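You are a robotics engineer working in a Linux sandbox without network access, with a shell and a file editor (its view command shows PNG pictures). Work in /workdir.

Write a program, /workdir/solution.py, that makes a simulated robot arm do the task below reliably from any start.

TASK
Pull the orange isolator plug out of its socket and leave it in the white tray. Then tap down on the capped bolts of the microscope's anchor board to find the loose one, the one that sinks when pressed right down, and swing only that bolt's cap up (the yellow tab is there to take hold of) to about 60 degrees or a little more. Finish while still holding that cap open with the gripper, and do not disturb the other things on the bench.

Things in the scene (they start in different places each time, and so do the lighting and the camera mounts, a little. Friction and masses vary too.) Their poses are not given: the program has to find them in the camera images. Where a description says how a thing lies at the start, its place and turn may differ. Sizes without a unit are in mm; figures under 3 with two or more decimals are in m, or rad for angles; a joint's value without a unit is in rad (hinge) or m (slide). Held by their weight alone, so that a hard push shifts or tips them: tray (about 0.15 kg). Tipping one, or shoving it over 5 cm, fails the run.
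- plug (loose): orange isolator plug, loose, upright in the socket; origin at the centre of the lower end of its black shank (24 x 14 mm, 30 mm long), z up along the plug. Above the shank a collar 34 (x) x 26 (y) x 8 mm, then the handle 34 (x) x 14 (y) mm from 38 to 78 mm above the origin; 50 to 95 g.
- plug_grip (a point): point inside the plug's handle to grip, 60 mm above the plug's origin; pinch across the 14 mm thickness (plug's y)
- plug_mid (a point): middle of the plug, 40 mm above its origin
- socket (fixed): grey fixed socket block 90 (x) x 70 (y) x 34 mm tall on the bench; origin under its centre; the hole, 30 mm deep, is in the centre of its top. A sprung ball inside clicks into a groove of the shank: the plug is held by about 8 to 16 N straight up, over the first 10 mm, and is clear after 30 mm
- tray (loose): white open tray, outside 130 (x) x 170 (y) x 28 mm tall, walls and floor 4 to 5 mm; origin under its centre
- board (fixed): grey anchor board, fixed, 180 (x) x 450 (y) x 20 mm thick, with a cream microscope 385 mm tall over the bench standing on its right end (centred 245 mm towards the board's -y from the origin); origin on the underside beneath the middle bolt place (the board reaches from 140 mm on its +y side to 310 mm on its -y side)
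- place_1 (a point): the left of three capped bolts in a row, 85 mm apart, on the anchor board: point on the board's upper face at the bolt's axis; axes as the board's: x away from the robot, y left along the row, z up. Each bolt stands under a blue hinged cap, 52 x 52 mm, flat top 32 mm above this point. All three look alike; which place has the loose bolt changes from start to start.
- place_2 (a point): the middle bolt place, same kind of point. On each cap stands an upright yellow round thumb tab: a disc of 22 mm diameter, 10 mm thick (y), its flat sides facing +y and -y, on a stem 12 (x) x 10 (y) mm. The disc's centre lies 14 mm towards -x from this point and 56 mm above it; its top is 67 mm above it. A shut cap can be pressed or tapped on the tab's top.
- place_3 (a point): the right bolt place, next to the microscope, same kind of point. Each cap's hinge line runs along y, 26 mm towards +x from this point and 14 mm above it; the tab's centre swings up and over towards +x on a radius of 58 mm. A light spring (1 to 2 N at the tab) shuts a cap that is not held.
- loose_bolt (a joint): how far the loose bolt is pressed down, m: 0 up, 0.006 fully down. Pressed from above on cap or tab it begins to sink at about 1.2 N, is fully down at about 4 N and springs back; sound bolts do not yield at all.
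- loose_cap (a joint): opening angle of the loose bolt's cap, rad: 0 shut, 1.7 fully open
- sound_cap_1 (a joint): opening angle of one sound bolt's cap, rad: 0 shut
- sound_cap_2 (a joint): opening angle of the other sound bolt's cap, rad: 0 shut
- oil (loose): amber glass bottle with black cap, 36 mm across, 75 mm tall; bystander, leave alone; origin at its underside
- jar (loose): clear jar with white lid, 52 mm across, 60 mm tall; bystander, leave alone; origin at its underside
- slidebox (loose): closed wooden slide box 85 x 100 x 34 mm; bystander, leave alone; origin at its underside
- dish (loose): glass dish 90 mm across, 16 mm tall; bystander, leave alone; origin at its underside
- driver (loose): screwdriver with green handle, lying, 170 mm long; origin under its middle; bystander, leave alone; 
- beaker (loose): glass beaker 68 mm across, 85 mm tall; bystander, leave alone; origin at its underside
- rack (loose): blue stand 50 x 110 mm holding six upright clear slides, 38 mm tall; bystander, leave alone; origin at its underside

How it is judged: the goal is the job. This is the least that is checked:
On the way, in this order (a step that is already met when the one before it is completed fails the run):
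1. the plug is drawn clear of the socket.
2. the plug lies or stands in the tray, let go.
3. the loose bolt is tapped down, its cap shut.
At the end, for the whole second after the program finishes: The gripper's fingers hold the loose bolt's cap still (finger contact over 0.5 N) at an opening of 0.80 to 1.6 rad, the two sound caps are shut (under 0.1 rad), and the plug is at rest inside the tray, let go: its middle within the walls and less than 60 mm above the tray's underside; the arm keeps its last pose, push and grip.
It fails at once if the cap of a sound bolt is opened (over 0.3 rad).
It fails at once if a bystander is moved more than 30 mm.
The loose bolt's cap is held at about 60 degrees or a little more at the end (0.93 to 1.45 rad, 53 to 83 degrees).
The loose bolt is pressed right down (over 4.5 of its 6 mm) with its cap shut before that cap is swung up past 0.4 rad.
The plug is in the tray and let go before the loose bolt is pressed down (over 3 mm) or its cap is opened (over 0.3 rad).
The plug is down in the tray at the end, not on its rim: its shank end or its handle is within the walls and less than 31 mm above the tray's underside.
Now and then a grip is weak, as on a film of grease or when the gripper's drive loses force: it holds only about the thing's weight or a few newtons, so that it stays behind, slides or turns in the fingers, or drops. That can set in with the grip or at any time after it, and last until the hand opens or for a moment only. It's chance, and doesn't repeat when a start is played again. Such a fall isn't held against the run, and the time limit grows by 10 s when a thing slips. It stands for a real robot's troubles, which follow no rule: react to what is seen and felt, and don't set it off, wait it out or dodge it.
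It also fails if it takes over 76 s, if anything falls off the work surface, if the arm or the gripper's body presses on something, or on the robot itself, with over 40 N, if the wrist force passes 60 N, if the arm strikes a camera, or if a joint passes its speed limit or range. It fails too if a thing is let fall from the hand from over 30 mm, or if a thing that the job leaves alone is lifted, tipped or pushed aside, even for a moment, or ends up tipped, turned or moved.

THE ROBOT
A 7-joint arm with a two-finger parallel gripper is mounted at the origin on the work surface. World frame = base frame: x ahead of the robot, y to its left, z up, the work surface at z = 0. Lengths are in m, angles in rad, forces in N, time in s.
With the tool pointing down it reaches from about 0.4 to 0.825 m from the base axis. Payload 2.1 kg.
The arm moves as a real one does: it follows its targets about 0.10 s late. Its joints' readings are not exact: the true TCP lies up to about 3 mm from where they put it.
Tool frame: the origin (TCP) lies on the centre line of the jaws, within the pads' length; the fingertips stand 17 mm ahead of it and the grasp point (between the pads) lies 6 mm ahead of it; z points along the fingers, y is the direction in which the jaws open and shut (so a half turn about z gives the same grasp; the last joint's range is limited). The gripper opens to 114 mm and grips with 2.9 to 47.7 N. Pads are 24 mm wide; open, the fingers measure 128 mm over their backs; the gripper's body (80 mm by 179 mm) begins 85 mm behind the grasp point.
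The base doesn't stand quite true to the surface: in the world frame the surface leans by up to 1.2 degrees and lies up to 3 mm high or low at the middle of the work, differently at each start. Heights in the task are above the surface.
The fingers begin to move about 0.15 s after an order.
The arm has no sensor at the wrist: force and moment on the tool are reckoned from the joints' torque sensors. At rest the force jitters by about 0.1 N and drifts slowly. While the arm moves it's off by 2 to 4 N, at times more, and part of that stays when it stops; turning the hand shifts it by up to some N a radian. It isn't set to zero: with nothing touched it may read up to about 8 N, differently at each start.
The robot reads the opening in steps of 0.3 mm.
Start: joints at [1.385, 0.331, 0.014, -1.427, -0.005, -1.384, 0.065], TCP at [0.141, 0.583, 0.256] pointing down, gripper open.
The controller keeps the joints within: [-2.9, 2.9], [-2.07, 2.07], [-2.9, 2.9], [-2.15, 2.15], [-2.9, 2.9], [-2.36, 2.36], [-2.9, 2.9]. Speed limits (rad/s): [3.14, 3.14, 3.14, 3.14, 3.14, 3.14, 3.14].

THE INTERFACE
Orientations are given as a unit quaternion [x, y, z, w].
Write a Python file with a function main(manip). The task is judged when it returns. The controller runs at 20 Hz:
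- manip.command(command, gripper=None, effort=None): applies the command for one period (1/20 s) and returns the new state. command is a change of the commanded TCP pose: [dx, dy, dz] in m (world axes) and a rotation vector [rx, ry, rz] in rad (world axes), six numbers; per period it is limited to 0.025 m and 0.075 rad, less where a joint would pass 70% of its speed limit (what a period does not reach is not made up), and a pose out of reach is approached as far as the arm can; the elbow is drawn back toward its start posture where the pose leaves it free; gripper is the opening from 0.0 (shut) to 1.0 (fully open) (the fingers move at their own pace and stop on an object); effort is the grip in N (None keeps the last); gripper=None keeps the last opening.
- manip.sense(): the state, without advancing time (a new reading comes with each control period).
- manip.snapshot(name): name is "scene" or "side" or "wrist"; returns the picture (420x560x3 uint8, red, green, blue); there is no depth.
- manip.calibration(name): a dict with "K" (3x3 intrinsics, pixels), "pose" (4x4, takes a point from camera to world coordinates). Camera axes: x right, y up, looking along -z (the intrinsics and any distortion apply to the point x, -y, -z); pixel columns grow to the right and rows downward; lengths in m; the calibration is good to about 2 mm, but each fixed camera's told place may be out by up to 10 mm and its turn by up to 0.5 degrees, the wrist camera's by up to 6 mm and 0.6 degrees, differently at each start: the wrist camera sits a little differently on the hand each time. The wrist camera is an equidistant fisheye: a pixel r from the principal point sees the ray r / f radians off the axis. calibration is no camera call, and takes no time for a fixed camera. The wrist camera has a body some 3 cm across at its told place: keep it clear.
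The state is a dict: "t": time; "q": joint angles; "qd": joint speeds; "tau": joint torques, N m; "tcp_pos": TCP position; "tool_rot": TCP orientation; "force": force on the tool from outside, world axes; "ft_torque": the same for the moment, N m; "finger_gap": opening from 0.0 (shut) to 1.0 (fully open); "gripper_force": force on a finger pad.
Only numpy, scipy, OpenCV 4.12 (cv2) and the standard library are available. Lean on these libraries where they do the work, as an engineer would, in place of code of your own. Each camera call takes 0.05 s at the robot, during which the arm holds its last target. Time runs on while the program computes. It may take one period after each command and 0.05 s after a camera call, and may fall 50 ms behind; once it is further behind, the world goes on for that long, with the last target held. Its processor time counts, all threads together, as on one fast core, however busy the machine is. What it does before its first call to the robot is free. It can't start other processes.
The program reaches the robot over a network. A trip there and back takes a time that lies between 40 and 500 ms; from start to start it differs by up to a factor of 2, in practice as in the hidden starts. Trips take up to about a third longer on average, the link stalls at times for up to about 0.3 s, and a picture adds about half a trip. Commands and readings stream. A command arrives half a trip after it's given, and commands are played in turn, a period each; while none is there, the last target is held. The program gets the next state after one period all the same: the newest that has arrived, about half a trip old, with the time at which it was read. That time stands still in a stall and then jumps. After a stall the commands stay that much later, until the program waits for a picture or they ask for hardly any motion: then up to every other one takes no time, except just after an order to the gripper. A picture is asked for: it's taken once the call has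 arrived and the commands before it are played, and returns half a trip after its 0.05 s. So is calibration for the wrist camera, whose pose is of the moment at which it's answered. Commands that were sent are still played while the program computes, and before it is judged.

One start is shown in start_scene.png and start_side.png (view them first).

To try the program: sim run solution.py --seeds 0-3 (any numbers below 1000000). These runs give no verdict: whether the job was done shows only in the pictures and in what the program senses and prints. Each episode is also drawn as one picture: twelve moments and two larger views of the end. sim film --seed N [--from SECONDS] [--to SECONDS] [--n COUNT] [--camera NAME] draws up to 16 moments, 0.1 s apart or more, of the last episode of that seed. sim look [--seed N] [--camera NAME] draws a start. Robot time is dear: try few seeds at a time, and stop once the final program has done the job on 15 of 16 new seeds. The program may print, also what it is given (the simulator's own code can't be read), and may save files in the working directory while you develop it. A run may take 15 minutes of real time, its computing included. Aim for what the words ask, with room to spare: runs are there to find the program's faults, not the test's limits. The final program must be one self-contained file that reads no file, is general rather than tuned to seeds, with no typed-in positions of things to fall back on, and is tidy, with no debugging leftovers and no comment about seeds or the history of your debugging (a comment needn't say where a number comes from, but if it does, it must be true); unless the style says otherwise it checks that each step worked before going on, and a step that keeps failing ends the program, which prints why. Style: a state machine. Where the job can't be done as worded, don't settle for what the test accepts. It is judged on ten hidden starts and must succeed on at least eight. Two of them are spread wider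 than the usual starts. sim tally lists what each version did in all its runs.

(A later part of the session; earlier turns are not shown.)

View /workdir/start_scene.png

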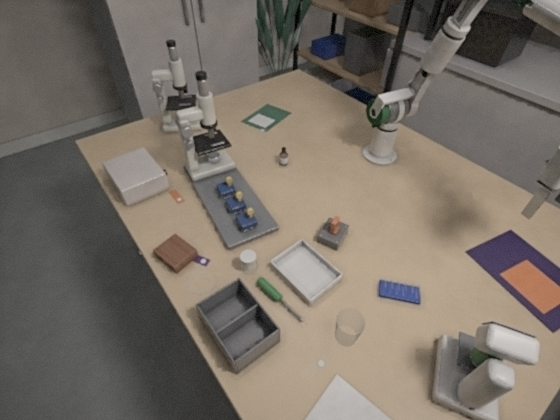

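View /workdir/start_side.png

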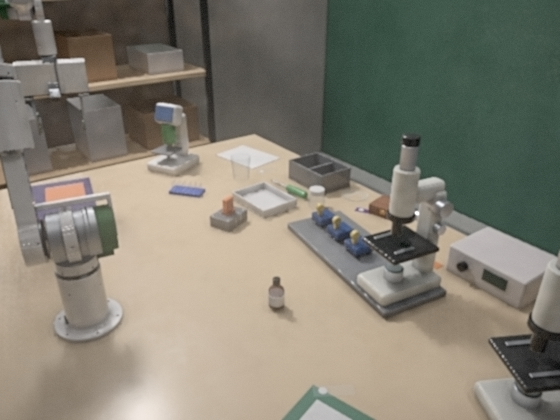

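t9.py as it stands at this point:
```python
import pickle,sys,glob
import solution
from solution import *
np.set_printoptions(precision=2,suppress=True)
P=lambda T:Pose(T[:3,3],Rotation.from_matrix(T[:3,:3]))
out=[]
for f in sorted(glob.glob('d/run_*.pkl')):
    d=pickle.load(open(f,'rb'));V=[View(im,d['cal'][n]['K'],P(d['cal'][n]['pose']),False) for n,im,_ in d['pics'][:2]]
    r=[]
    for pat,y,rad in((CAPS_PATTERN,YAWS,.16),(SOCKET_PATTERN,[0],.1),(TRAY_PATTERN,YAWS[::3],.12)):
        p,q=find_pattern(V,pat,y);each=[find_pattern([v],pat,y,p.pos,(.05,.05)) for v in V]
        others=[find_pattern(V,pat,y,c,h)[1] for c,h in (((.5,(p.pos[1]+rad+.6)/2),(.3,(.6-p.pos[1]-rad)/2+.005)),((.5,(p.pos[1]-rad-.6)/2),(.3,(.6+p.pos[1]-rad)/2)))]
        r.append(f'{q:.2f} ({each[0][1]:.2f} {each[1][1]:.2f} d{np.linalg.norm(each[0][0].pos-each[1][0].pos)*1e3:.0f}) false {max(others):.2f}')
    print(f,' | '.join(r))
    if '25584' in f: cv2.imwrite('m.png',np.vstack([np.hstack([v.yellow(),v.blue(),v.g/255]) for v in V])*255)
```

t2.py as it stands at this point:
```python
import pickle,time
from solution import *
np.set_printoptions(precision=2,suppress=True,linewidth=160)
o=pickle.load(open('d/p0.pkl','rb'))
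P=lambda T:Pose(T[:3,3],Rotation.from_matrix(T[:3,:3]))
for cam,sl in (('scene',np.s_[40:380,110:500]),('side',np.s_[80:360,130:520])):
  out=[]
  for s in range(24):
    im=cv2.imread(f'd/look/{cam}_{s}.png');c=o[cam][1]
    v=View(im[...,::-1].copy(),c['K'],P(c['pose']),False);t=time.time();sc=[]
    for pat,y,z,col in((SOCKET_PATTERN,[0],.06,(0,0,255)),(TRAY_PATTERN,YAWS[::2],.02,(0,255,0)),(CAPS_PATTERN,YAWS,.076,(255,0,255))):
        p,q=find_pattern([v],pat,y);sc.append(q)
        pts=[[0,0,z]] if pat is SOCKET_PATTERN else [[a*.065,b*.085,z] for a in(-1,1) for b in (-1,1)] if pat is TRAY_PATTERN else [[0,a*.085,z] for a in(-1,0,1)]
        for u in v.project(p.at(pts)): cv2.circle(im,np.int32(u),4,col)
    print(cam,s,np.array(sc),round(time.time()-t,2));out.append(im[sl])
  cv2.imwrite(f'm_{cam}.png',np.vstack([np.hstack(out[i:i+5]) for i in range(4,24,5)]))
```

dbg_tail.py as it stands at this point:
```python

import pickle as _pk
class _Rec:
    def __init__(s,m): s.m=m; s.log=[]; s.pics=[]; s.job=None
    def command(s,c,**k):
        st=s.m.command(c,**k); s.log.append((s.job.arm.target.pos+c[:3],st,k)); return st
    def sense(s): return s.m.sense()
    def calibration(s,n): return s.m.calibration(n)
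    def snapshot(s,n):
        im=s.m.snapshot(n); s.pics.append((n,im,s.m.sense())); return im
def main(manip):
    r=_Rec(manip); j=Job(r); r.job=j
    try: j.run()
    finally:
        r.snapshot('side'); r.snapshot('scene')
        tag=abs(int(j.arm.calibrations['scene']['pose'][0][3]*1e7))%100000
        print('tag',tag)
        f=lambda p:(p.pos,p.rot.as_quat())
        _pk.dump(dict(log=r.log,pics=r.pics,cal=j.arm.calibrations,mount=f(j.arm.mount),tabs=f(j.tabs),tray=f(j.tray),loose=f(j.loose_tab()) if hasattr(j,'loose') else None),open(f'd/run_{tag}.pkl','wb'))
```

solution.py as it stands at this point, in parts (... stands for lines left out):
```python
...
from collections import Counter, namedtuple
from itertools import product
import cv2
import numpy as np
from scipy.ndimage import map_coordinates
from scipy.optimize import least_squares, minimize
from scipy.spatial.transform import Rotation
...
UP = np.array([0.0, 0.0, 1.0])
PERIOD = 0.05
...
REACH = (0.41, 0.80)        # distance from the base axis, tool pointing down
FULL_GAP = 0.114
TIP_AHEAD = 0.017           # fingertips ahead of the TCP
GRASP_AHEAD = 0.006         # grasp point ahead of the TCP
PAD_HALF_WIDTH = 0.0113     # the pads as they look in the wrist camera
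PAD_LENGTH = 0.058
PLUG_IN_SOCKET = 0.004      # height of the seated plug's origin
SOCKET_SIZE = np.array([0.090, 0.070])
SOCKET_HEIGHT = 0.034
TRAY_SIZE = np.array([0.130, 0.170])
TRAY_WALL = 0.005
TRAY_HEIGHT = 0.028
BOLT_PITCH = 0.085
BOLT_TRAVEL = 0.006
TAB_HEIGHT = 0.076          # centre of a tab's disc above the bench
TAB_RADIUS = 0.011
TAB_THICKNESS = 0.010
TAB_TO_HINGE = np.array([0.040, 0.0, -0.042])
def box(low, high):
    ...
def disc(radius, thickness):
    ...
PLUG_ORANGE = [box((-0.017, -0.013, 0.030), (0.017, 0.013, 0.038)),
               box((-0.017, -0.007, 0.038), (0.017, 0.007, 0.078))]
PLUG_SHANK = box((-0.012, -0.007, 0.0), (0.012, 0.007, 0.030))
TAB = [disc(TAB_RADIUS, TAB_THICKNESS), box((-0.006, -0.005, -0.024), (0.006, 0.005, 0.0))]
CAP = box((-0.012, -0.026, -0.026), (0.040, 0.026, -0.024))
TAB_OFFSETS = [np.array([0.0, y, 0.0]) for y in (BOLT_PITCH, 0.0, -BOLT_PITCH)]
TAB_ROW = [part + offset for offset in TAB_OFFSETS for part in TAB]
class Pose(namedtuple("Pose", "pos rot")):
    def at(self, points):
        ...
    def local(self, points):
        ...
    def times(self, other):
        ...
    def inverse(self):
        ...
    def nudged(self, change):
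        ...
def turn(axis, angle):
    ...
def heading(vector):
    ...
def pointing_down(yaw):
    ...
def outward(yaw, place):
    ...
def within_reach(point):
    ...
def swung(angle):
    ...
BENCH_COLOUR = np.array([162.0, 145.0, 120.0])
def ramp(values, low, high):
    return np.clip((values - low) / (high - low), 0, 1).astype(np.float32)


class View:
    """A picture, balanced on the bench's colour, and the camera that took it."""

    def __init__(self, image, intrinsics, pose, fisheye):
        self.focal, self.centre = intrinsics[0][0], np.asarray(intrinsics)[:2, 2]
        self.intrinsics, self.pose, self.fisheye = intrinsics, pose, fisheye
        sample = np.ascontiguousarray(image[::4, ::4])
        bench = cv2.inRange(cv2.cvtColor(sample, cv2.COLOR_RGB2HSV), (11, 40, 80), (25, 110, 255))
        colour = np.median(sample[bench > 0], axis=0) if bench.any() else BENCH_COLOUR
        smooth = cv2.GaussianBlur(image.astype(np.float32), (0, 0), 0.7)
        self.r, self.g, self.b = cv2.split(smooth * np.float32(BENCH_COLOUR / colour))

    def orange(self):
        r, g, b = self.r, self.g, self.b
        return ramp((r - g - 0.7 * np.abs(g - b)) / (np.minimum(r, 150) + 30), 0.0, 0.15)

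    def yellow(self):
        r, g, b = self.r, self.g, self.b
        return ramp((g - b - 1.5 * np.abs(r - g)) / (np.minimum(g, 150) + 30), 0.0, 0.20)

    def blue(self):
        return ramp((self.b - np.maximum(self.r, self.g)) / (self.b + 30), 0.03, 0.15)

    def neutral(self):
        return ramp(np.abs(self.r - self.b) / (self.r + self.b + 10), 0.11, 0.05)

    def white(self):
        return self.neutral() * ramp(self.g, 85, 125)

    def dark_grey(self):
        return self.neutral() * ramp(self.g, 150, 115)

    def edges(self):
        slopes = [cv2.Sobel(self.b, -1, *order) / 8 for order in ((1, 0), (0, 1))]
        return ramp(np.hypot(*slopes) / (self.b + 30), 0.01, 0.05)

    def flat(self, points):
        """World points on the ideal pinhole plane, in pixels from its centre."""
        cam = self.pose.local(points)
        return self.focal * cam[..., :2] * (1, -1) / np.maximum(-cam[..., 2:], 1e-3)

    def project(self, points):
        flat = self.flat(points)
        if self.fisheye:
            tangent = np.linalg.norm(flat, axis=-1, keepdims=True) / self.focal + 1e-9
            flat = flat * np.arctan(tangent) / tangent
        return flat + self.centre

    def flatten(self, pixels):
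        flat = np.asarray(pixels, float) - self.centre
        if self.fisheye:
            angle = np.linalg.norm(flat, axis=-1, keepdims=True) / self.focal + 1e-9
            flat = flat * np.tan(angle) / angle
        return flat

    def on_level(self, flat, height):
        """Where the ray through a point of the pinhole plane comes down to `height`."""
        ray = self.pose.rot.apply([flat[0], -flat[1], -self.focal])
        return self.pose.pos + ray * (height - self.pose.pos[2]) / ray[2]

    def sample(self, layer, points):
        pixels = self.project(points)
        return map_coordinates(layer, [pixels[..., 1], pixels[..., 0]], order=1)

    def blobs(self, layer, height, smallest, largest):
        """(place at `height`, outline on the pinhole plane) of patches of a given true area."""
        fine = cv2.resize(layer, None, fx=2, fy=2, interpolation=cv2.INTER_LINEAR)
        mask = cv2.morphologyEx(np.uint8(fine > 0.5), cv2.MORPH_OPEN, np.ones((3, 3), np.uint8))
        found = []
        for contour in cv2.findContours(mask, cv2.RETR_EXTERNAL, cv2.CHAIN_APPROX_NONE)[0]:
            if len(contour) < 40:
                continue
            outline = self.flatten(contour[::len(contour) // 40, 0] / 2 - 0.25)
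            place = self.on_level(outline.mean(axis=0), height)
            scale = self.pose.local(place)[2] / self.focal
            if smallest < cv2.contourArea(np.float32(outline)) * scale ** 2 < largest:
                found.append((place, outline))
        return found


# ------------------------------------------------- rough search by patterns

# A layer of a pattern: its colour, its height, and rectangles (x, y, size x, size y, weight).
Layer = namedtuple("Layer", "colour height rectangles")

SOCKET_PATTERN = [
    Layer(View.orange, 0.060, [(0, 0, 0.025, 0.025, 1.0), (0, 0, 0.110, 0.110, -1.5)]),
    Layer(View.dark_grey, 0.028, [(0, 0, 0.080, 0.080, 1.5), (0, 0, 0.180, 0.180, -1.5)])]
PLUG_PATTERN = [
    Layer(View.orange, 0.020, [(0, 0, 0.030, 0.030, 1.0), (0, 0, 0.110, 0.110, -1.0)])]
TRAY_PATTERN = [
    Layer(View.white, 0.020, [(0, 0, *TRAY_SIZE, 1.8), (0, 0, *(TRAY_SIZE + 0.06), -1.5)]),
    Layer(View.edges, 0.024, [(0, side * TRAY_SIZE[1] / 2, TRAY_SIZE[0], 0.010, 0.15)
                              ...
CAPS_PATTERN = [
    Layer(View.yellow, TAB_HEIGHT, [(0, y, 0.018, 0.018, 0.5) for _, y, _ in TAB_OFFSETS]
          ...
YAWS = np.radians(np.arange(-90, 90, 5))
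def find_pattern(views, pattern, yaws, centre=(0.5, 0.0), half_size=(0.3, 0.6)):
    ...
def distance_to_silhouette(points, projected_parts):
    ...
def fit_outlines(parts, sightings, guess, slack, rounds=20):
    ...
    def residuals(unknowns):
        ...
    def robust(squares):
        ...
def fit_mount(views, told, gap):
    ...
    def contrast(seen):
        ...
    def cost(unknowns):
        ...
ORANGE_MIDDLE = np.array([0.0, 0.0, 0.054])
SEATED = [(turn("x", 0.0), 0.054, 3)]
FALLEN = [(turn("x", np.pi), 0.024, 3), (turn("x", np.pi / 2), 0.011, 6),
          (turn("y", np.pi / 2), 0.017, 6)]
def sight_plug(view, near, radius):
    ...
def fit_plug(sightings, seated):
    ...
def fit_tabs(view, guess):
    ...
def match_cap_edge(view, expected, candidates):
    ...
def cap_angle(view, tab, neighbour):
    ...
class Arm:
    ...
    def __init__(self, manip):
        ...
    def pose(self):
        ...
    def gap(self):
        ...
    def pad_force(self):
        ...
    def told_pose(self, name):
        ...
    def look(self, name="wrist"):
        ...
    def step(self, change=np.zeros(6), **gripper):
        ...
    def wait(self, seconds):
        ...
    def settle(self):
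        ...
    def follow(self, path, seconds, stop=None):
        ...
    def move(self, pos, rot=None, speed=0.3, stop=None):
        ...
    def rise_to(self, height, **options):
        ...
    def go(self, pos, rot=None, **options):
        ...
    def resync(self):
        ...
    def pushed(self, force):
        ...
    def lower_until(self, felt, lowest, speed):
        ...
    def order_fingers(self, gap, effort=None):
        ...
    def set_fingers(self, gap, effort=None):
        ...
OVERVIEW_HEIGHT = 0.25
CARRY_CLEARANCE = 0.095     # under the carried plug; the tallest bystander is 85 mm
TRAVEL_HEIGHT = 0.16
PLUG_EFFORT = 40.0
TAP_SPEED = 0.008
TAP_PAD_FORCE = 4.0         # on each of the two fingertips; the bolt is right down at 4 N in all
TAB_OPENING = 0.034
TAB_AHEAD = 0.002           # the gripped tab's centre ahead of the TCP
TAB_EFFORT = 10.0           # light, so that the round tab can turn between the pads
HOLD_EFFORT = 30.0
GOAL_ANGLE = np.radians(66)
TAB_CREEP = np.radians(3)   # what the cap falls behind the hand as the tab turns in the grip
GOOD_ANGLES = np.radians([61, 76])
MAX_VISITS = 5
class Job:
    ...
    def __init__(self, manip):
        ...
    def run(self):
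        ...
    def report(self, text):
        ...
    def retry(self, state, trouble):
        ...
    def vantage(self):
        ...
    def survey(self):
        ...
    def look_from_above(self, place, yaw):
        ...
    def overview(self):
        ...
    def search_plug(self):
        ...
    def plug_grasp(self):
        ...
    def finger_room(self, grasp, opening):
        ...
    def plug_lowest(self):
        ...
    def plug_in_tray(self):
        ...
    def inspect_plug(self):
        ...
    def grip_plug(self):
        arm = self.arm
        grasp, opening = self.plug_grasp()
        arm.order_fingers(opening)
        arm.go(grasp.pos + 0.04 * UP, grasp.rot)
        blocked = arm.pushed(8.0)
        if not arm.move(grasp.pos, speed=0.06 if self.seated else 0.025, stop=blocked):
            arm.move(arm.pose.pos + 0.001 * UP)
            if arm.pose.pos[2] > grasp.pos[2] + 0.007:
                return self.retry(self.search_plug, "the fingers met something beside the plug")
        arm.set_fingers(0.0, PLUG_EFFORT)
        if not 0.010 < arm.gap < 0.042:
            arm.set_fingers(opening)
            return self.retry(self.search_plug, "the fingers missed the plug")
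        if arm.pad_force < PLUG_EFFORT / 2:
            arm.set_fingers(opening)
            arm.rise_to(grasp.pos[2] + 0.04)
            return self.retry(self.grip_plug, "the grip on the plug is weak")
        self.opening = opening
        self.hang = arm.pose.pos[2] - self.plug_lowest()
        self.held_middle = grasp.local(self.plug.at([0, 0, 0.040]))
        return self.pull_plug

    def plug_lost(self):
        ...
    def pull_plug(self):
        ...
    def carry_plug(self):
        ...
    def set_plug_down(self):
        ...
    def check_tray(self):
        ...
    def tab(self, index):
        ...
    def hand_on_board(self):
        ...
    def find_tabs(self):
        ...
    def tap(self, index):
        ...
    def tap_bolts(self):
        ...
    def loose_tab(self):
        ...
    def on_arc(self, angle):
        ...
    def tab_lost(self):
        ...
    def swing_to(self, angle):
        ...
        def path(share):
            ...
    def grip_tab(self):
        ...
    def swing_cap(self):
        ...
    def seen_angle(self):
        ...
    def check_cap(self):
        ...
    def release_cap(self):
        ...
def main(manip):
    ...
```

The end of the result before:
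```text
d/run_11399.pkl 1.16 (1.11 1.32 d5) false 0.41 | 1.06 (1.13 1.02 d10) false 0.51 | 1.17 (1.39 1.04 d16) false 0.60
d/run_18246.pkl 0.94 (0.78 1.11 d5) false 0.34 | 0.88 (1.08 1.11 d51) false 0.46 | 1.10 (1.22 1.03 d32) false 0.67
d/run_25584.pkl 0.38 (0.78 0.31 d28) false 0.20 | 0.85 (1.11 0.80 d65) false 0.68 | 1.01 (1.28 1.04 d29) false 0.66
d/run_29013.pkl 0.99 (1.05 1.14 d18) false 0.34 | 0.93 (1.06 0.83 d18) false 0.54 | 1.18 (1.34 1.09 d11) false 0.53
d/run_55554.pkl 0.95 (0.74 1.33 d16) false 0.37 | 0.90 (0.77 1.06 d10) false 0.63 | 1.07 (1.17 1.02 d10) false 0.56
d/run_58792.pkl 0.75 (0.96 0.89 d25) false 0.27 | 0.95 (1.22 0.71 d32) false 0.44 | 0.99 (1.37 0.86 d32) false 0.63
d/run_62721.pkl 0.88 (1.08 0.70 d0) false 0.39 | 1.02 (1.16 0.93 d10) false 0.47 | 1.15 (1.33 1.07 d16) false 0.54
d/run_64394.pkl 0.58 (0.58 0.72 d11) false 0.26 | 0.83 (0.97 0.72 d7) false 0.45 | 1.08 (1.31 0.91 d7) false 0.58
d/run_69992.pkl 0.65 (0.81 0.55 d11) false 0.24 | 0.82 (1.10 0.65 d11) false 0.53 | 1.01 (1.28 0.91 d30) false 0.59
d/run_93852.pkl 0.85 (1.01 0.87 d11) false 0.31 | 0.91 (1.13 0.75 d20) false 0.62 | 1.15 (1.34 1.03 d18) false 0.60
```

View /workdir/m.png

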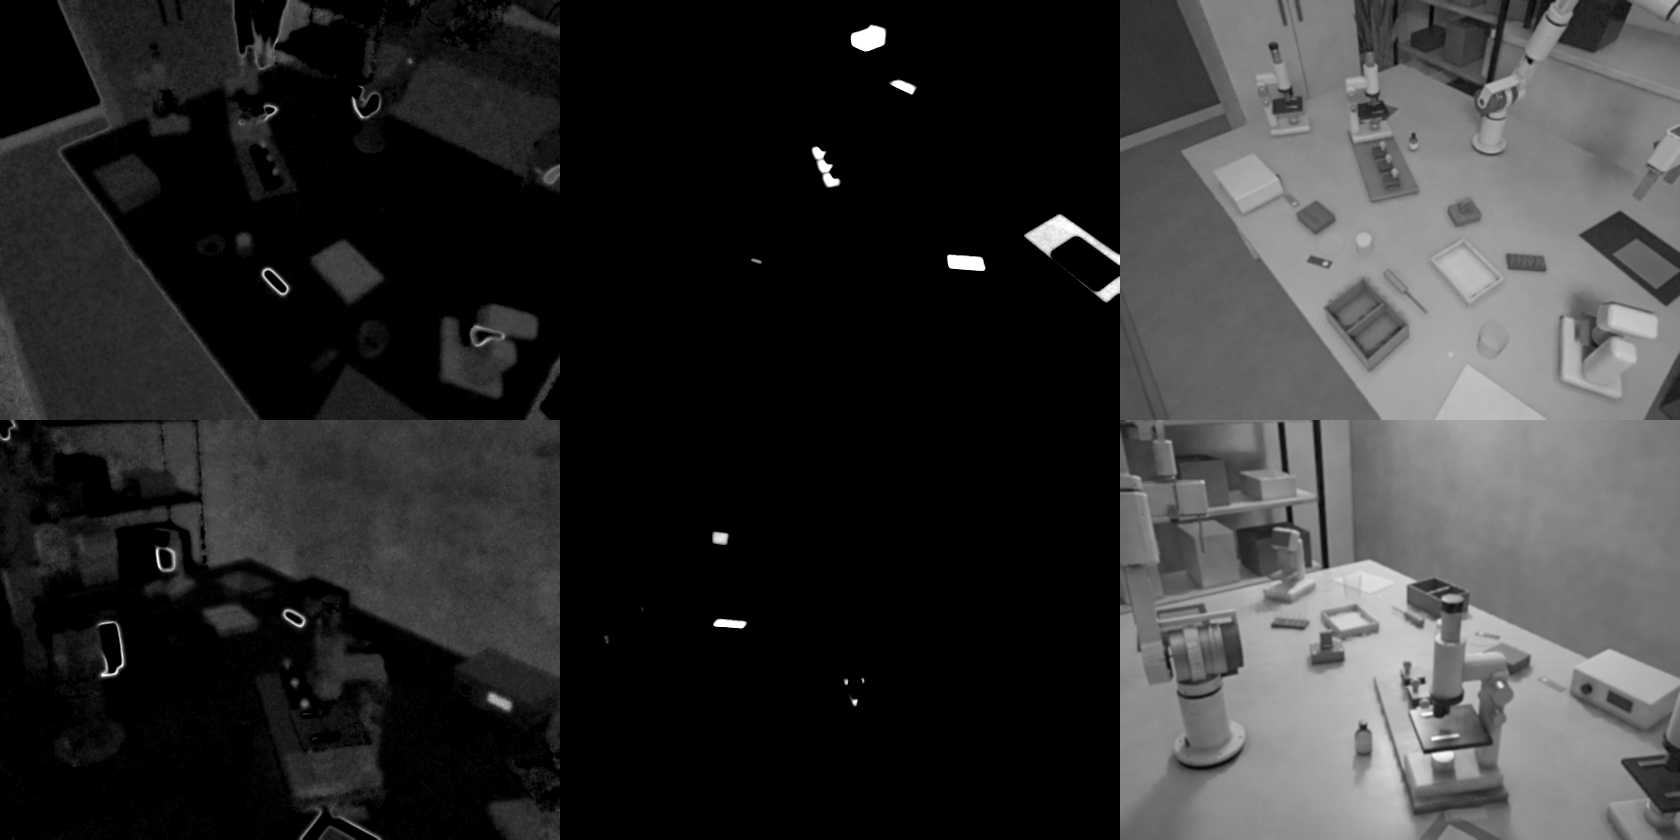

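```bash
cd /workdir; cat > t10.py <<'E'
import pickle,glob
from solution import *
np.set_printoptions(precision=2,suppress=True)
o=pickle.load(open('d/p0.pkl','rb'))
P=lambda T:Pose(T[:3,3],Rotation.from_matrix(T[:3,:3]))
tiles=[]
for s in range(24):
  r=[]
  for cam in('side','scene'):
    im=cv2.imread(f'd/look/{cam}_{s}.png');c=o[cam][1];v=View(im[...,::-1].copy(),c['K'],P(c['pose']),False)
    sat=(v.g-v.b)/(v.g+20);red=(v.r-v.g)/(v.g+20)
    roi=np.zeros(sat.shape,bool)
    if cam=='side': roi[195:300,255:385]=1
    else: roi[130:235,215:300]=1
    near=cv2.dilate(np.uint8(v.neutral()+v.blue()>.8),np.ones((7,7)))>0
    q=np.where(roi&near&(red>-.08)&(red<.3)&(v.g>90),sat,0);i=np.unravel_index(np.argsort(-q.ravel())[:12],q.shape)
    r.append((np.array([np.median(sat[i]),np.median(red[i])]),np.median(v.yellow()[i]).round(2)))
    if cam=='side':
        y,x=i[0][0],i[1][0];tiles.append(cv2.resize(im[y-20:y+20,x-20:x+20],None,fx=5,fy=5))
        q=np.zeros_like(red);q[180:250,150:300]=red[180:250,150:300]*(v.g[180:250,150:300]>50);i=np.unravel_index(np.argsort(-q.ravel())[:60],q.shape);r.append(('plug',np.array([np.median(sat[i]),np.median(red[i])]),np.median(v.orange()[i]).round(2)))
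  print(s,*[' '.join(map(str,x)) for x in r],sep=' | ')
cv2.imwrite('m.png',np.vstack([np.hstack(tiles[i:i+8]) for i in (0,8,16)]))
E
python3 t10.py
```

View /workdir/m.png

```text
0 | [0.29 0.07] 0.89 | plug [0.24 0.47] 1.0 | [0.21 0.06] 0.59
1 | [0.34 0.06] 1.0 | plug [0.22 0.49] 1.0 | [0.24 0.05] 0.74
2 | [0.31 0.12] 0.61 | plug [0.23 0.43] 1.0 | [0.22 0.07] 0.53
3 | [0.28 0.14] 0.35 | plug [0.24 0.45] 1.0 | [0.21 0.11] 0.26
4 | [0.28 0.11] 0.57 | plug [0.19 0.44] 1.0 | [0.2 0.1] 0.24
5 | [0.3  0.12] 0.55 | plug [0.22 0.49] 1.0 | [0.23 0.1 ] 0.39
6 | [0.34 0.1 ] 0.9 | plug [0.26 0.5 ] 1.0 | [0.23 0.08] 0.47
7 | [0.25 0.08] 0.61 | plug [0.23 0.39] 1.0 | [0.25 0.08] 0.62
8 | [0.29 0.06] 0.94 | plug [0.22 0.38] 1.0 | [0.21 0.07] 0.49
9 | [0.26 0.14] 0.25 | plug [0.2  0.34] 0.96 | [0.21 0.1 ] 0.28
10 | [0.29 0.04] 1.0 | plug [0.19 0.33] 0.95 | [0.23 0.05] 0.74
11 | [0.29 0.04] 1.0 | plug [0.2  0.41] 1.0 | [0.22 0.04] 0.73
12 | [0.28 0.05] 1.0 | plug [0.25 0.45] 1.0 | [0.24 0.07] 0.67
13 | [0.31 0.1 ] 0.71 | plug [0.21 0.43] 1.0 | [0.23 0.07] 0.56
14 | [0.29 0.12] 0.53 | plug [0.24 0.53] 1.0 | [0.2  0.09] 0.3
15 | [0.32 0.06] 1.0 | plug [0.2  0.46] 1.0 | [0.25 0.06] 0.78
16 | [0.31 0.07] 1.0 | plug [0.22 0.51] 1.0 | [0.22 0.05] 0.67
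17 | [0.3  0.11] 0.68 | plug [0.23 0.51] 1.0 | [0.22 0.08] 0.46
18 | [0.33 0.08] 0.92 | plug [0.22 0.48] 1.0 | [0.23 0.08] 0.54
19 | [0.29 0.15] 0.34 | plug [0.23 0.53] 1.0 | [0.22 0.12] 0.25
20 | [0.3  0.09] 0.75 | plug [0.26 0.45] 1.0 | [0.22 0.1 ] 0.36
21 | [0.23 0.11] 0.37 | plug [0.25 0.47] 1.0 | [0.23 0.11] 0.32
22 | [0.23 0.1 ] 0.38 | plug [0.19 0.29] 0.79 | [0.21 0.08] 0.41
23 | [0.29 0.1 ] 0.66 | plug [0.22 0.5 ] 1.0 | [0.23 0.1 ] 0.42
```

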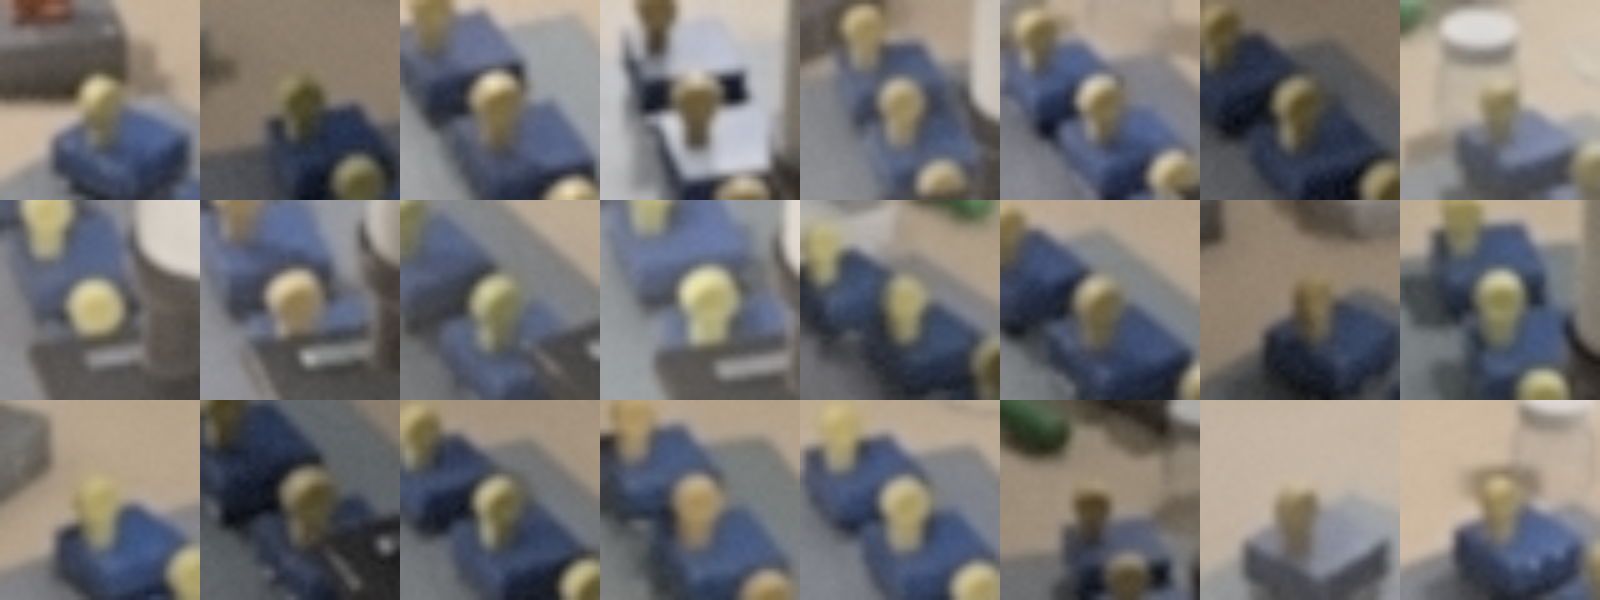

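```bash
cd /workdir; python3 - <<'E'
s=open('solution.py').read()
def rep(a,b):
    global s
    assert s.count(a)==1,a
    s=s.replace(a,b)
rep('''        r, g, b = self.r, self.g, self.b
        return ramp((g - b - 1.5 * np.abs(r - g)) / (np.minimum(g, 150) + 30), 0.0, 0.20)
''','''        depth, redness = (self.g - self.b) / (self.g + 20), (self.r - self.g) / (self.g + 20)
        return ramp(depth, 0.14, 0.23) * ramp(redness, -0.10, -0.03) * ramp(redness, 0.38, 0.30)
''')
rep("cv2.RETR_EXTERNAL","cv2.RETR_LIST")
rep("[(0, 0, 0.025, 0.025, 1.0), (0, 0, 0.110, 0.110, -1.5)]","[(0, 0, 0.025, 0.025, 1.5), (0, 0, 0.110, 0.110, -2.5)]")
rep("[(0, 0, 0.080, 0.080, 1.5), (0, 0, 0.180, 0.180, -1.5)]","[(0, 0, 0.080, 0.080, 1.0), (0, 0, 0.180, 0.180, -1.0)]")
rep('''        if not arm.move(grasp.pos, speed=0.06 if self.seated else 0.025, stop=blocked):
            arm.move(arm.pose.pos + 0.001 * UP)
            if arm.pose.pos[2] > grasp.pos[2] + 0.007:
''','''        if not arm.move(grasp.pos, speed=0.06 if self.seated else 0.025,
                        stop=lambda: arm.pad_force > 1.0 or blocked()):
            arm.move(arm.pose.pos + 0.002 * UP)
            if arm.pose.pos[2] > grasp.pos[2] + 0.013:
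''')
open('solution.py','w').write(s)
E
python3 t9.py 2>/dev/null; python3 t2.py | grep scene | cut -d' ' -f2-6 | tr '\n' ';'; cat > t11.py <<'E'
import pickle,sys,glob
from solution import *
np.set_printoptions(precision=1,suppress=True)
P=lambda T:Pose(T[:3,3],Rotation.from_matrix(T[:3,:3]))
Q=lambda q:Pose(q[0],Rotation.from_quat(q[1]))
tool=lambda st:Pose(st['tcp_pos'],Rotation.from_quat(st['tool_rot']))
out=[]
for tag in sys.argv[1:]:
    d=pickle.load(open(f'd/run_{tag}.pkl','rb'));W=[x for x in d['pics'] if x[0]=='wrist'];K=d['cal']['wrist']['K']
    told=tool(W[0][2]).inverse().times(P(d['cal']['wrist']['pose']))
    V=[View(x[1],K,None,True) for x in W];m,c=fit_mount(V[:2],told,.114)
    for v,x in zip(V,W): v.pose=tool(x[2]).times(m)
    k=max(i for i,x in enumerate(W) if x[2]['finger_gap']>.9)
    for v in V[k-1:k+1]:
        tabs=fit_tabs(v,Q(d['tabs']));lo=Q(d['loose']);i=np.argmin(np.linalg.norm(tabs.at(TAB_OFFSETS)-lo.pos,axis=1));print(tag,(tabs.at(TAB_OFFSETS[i])-lo.pos)*1e3)
    out.append(np.hstack([W[k][1][120:300,140:480,::-1],cv2.merge([V[k].yellow()[120:300,140:480]*255]*3)]).astype(np.uint8))
cv2.imwrite('m.png',cv2.resize(np.vstack(out),None,fx=2,fy=2))
E
python3 t11.py 58792 29013 18246 64394
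```

View /workdir/m.png

View /workdir/m_scene.png

```text
d/run_11399.pkl 1.29 (1.24 1.47 d5) false 0.52 | 1.11 (1.26 1.03 d32) false 0.41 | 1.17 (1.39 1.04 d16) false 0.60
d/run_18246.pkl 1.22 (1.04 1.42 d11) false 0.40 | 1.00 (1.23 1.09 d63) false 0.31 | 1.10 (1.22 1.03 d32) false 0.67
d/run_25584.pkl 0.61 (1.24 1.09 d32) false 0.22 | 0.98 (1.13 0.91 d65) false 0.50 | 1.01 (1.28 1.04 d29) false 0.66
d/run_29013.pkl 1.40 (1.52 1.55 d11) false 0.53 | 1.00 (1.17 0.86 d5) false 0.36 | 1.18 (1.34 1.09 d11) false 0.53
d/run_55554.pkl 1.16 (1.11 1.48 d10) false 0.43 | 0.97 (0.94 1.10 d21) false 0.43 | 1.07 (1.17 1.02 d10) false 0.56
d/run_58792.pkl 0.96 (1.29 1.41 d21) false 0.40 | 1.04 (1.34 0.88 d38) false 0.43 | 0.99 (1.37 0.86 d32) false 0.63
d/run_62721.pkl 1.26 (1.45 1.07 d0) false 0.50 | 1.10 (1.30 0.95 d32) false 0.41 | 1.15 (1.33 1.07 d16) false 0.54
d/run_64394.pkl 0.91 (0.82 1.15 d7) false 0.37 | 0.90 (1.12 0.77 d22) false 0.48 | 1.08 (1.31 0.91 d7) false 0.58
d/run_69992.pkl 1.15 (1.24 1.35 d11) false 0.41 | 0.92 (1.23 0.79 d11) false 0.47 | 1.01 (1.28 0.91 d30) false 0.59
d/run_93852.pkl 1.22 (1.39 1.36 d11) false 0.44 | 0.98 (1.26 0.81 d32) false 0.42 | 1.15 (1.34 1.03 d18) false 0.60
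0 [1.26 1.39 1.25] 0.07;1 [1.26 1.29 1.48] 0.07;2 [1.34 1.41 1.31] 0.07;3 [1.08 1.34 1.24] 0.07;4 [1.11 1.32 0.78] 0.07;5 [1.2  1.37 1.4;6 [0.95 1.24 1.09] 0.07;7 [1.25 1.29 1.54] 0.07;8 [1.06 1.06 0.42] 0.06;9 [1.22 1.35 1.25] 0.07;10 [1.03 1.33 1.34] 0.07;11 [1.15 1.27 1.15] 0.07;12 [1.36 1.33 1.04] 0.07;13 [1.19 1.37 1.38] 0.07;14 [1.18 1.39 0.9 ];15 [1.36 1.36 1.5 ];16 [1.28 1.35 1.2 ];17 [1.22 1.31 1.37] 0.07;18 [1.29 1.19 1.24] 0.07;19 [1.2  1.35 1.04];20 [1.21 1.31 1. ;21 [1.14 1.33 1.4 ];22 [1.06 1.34 0.99] 0.07;23 [1.12 1.29 1.2 ];58792 [-2.1  0.9 -0. ]
58792 [-2.3  0.4 -0.5]
29013 [-2.  -0.1  0.8]
29013 [-2.3 -0.2 -0.3]
18246 [-1.6  0.8  0.1]
18246 [-1.8  0.3 -1.1]
64394 [-0.5  0.2 -0.2]
64394 [-0.3  0.  -0.7]
```

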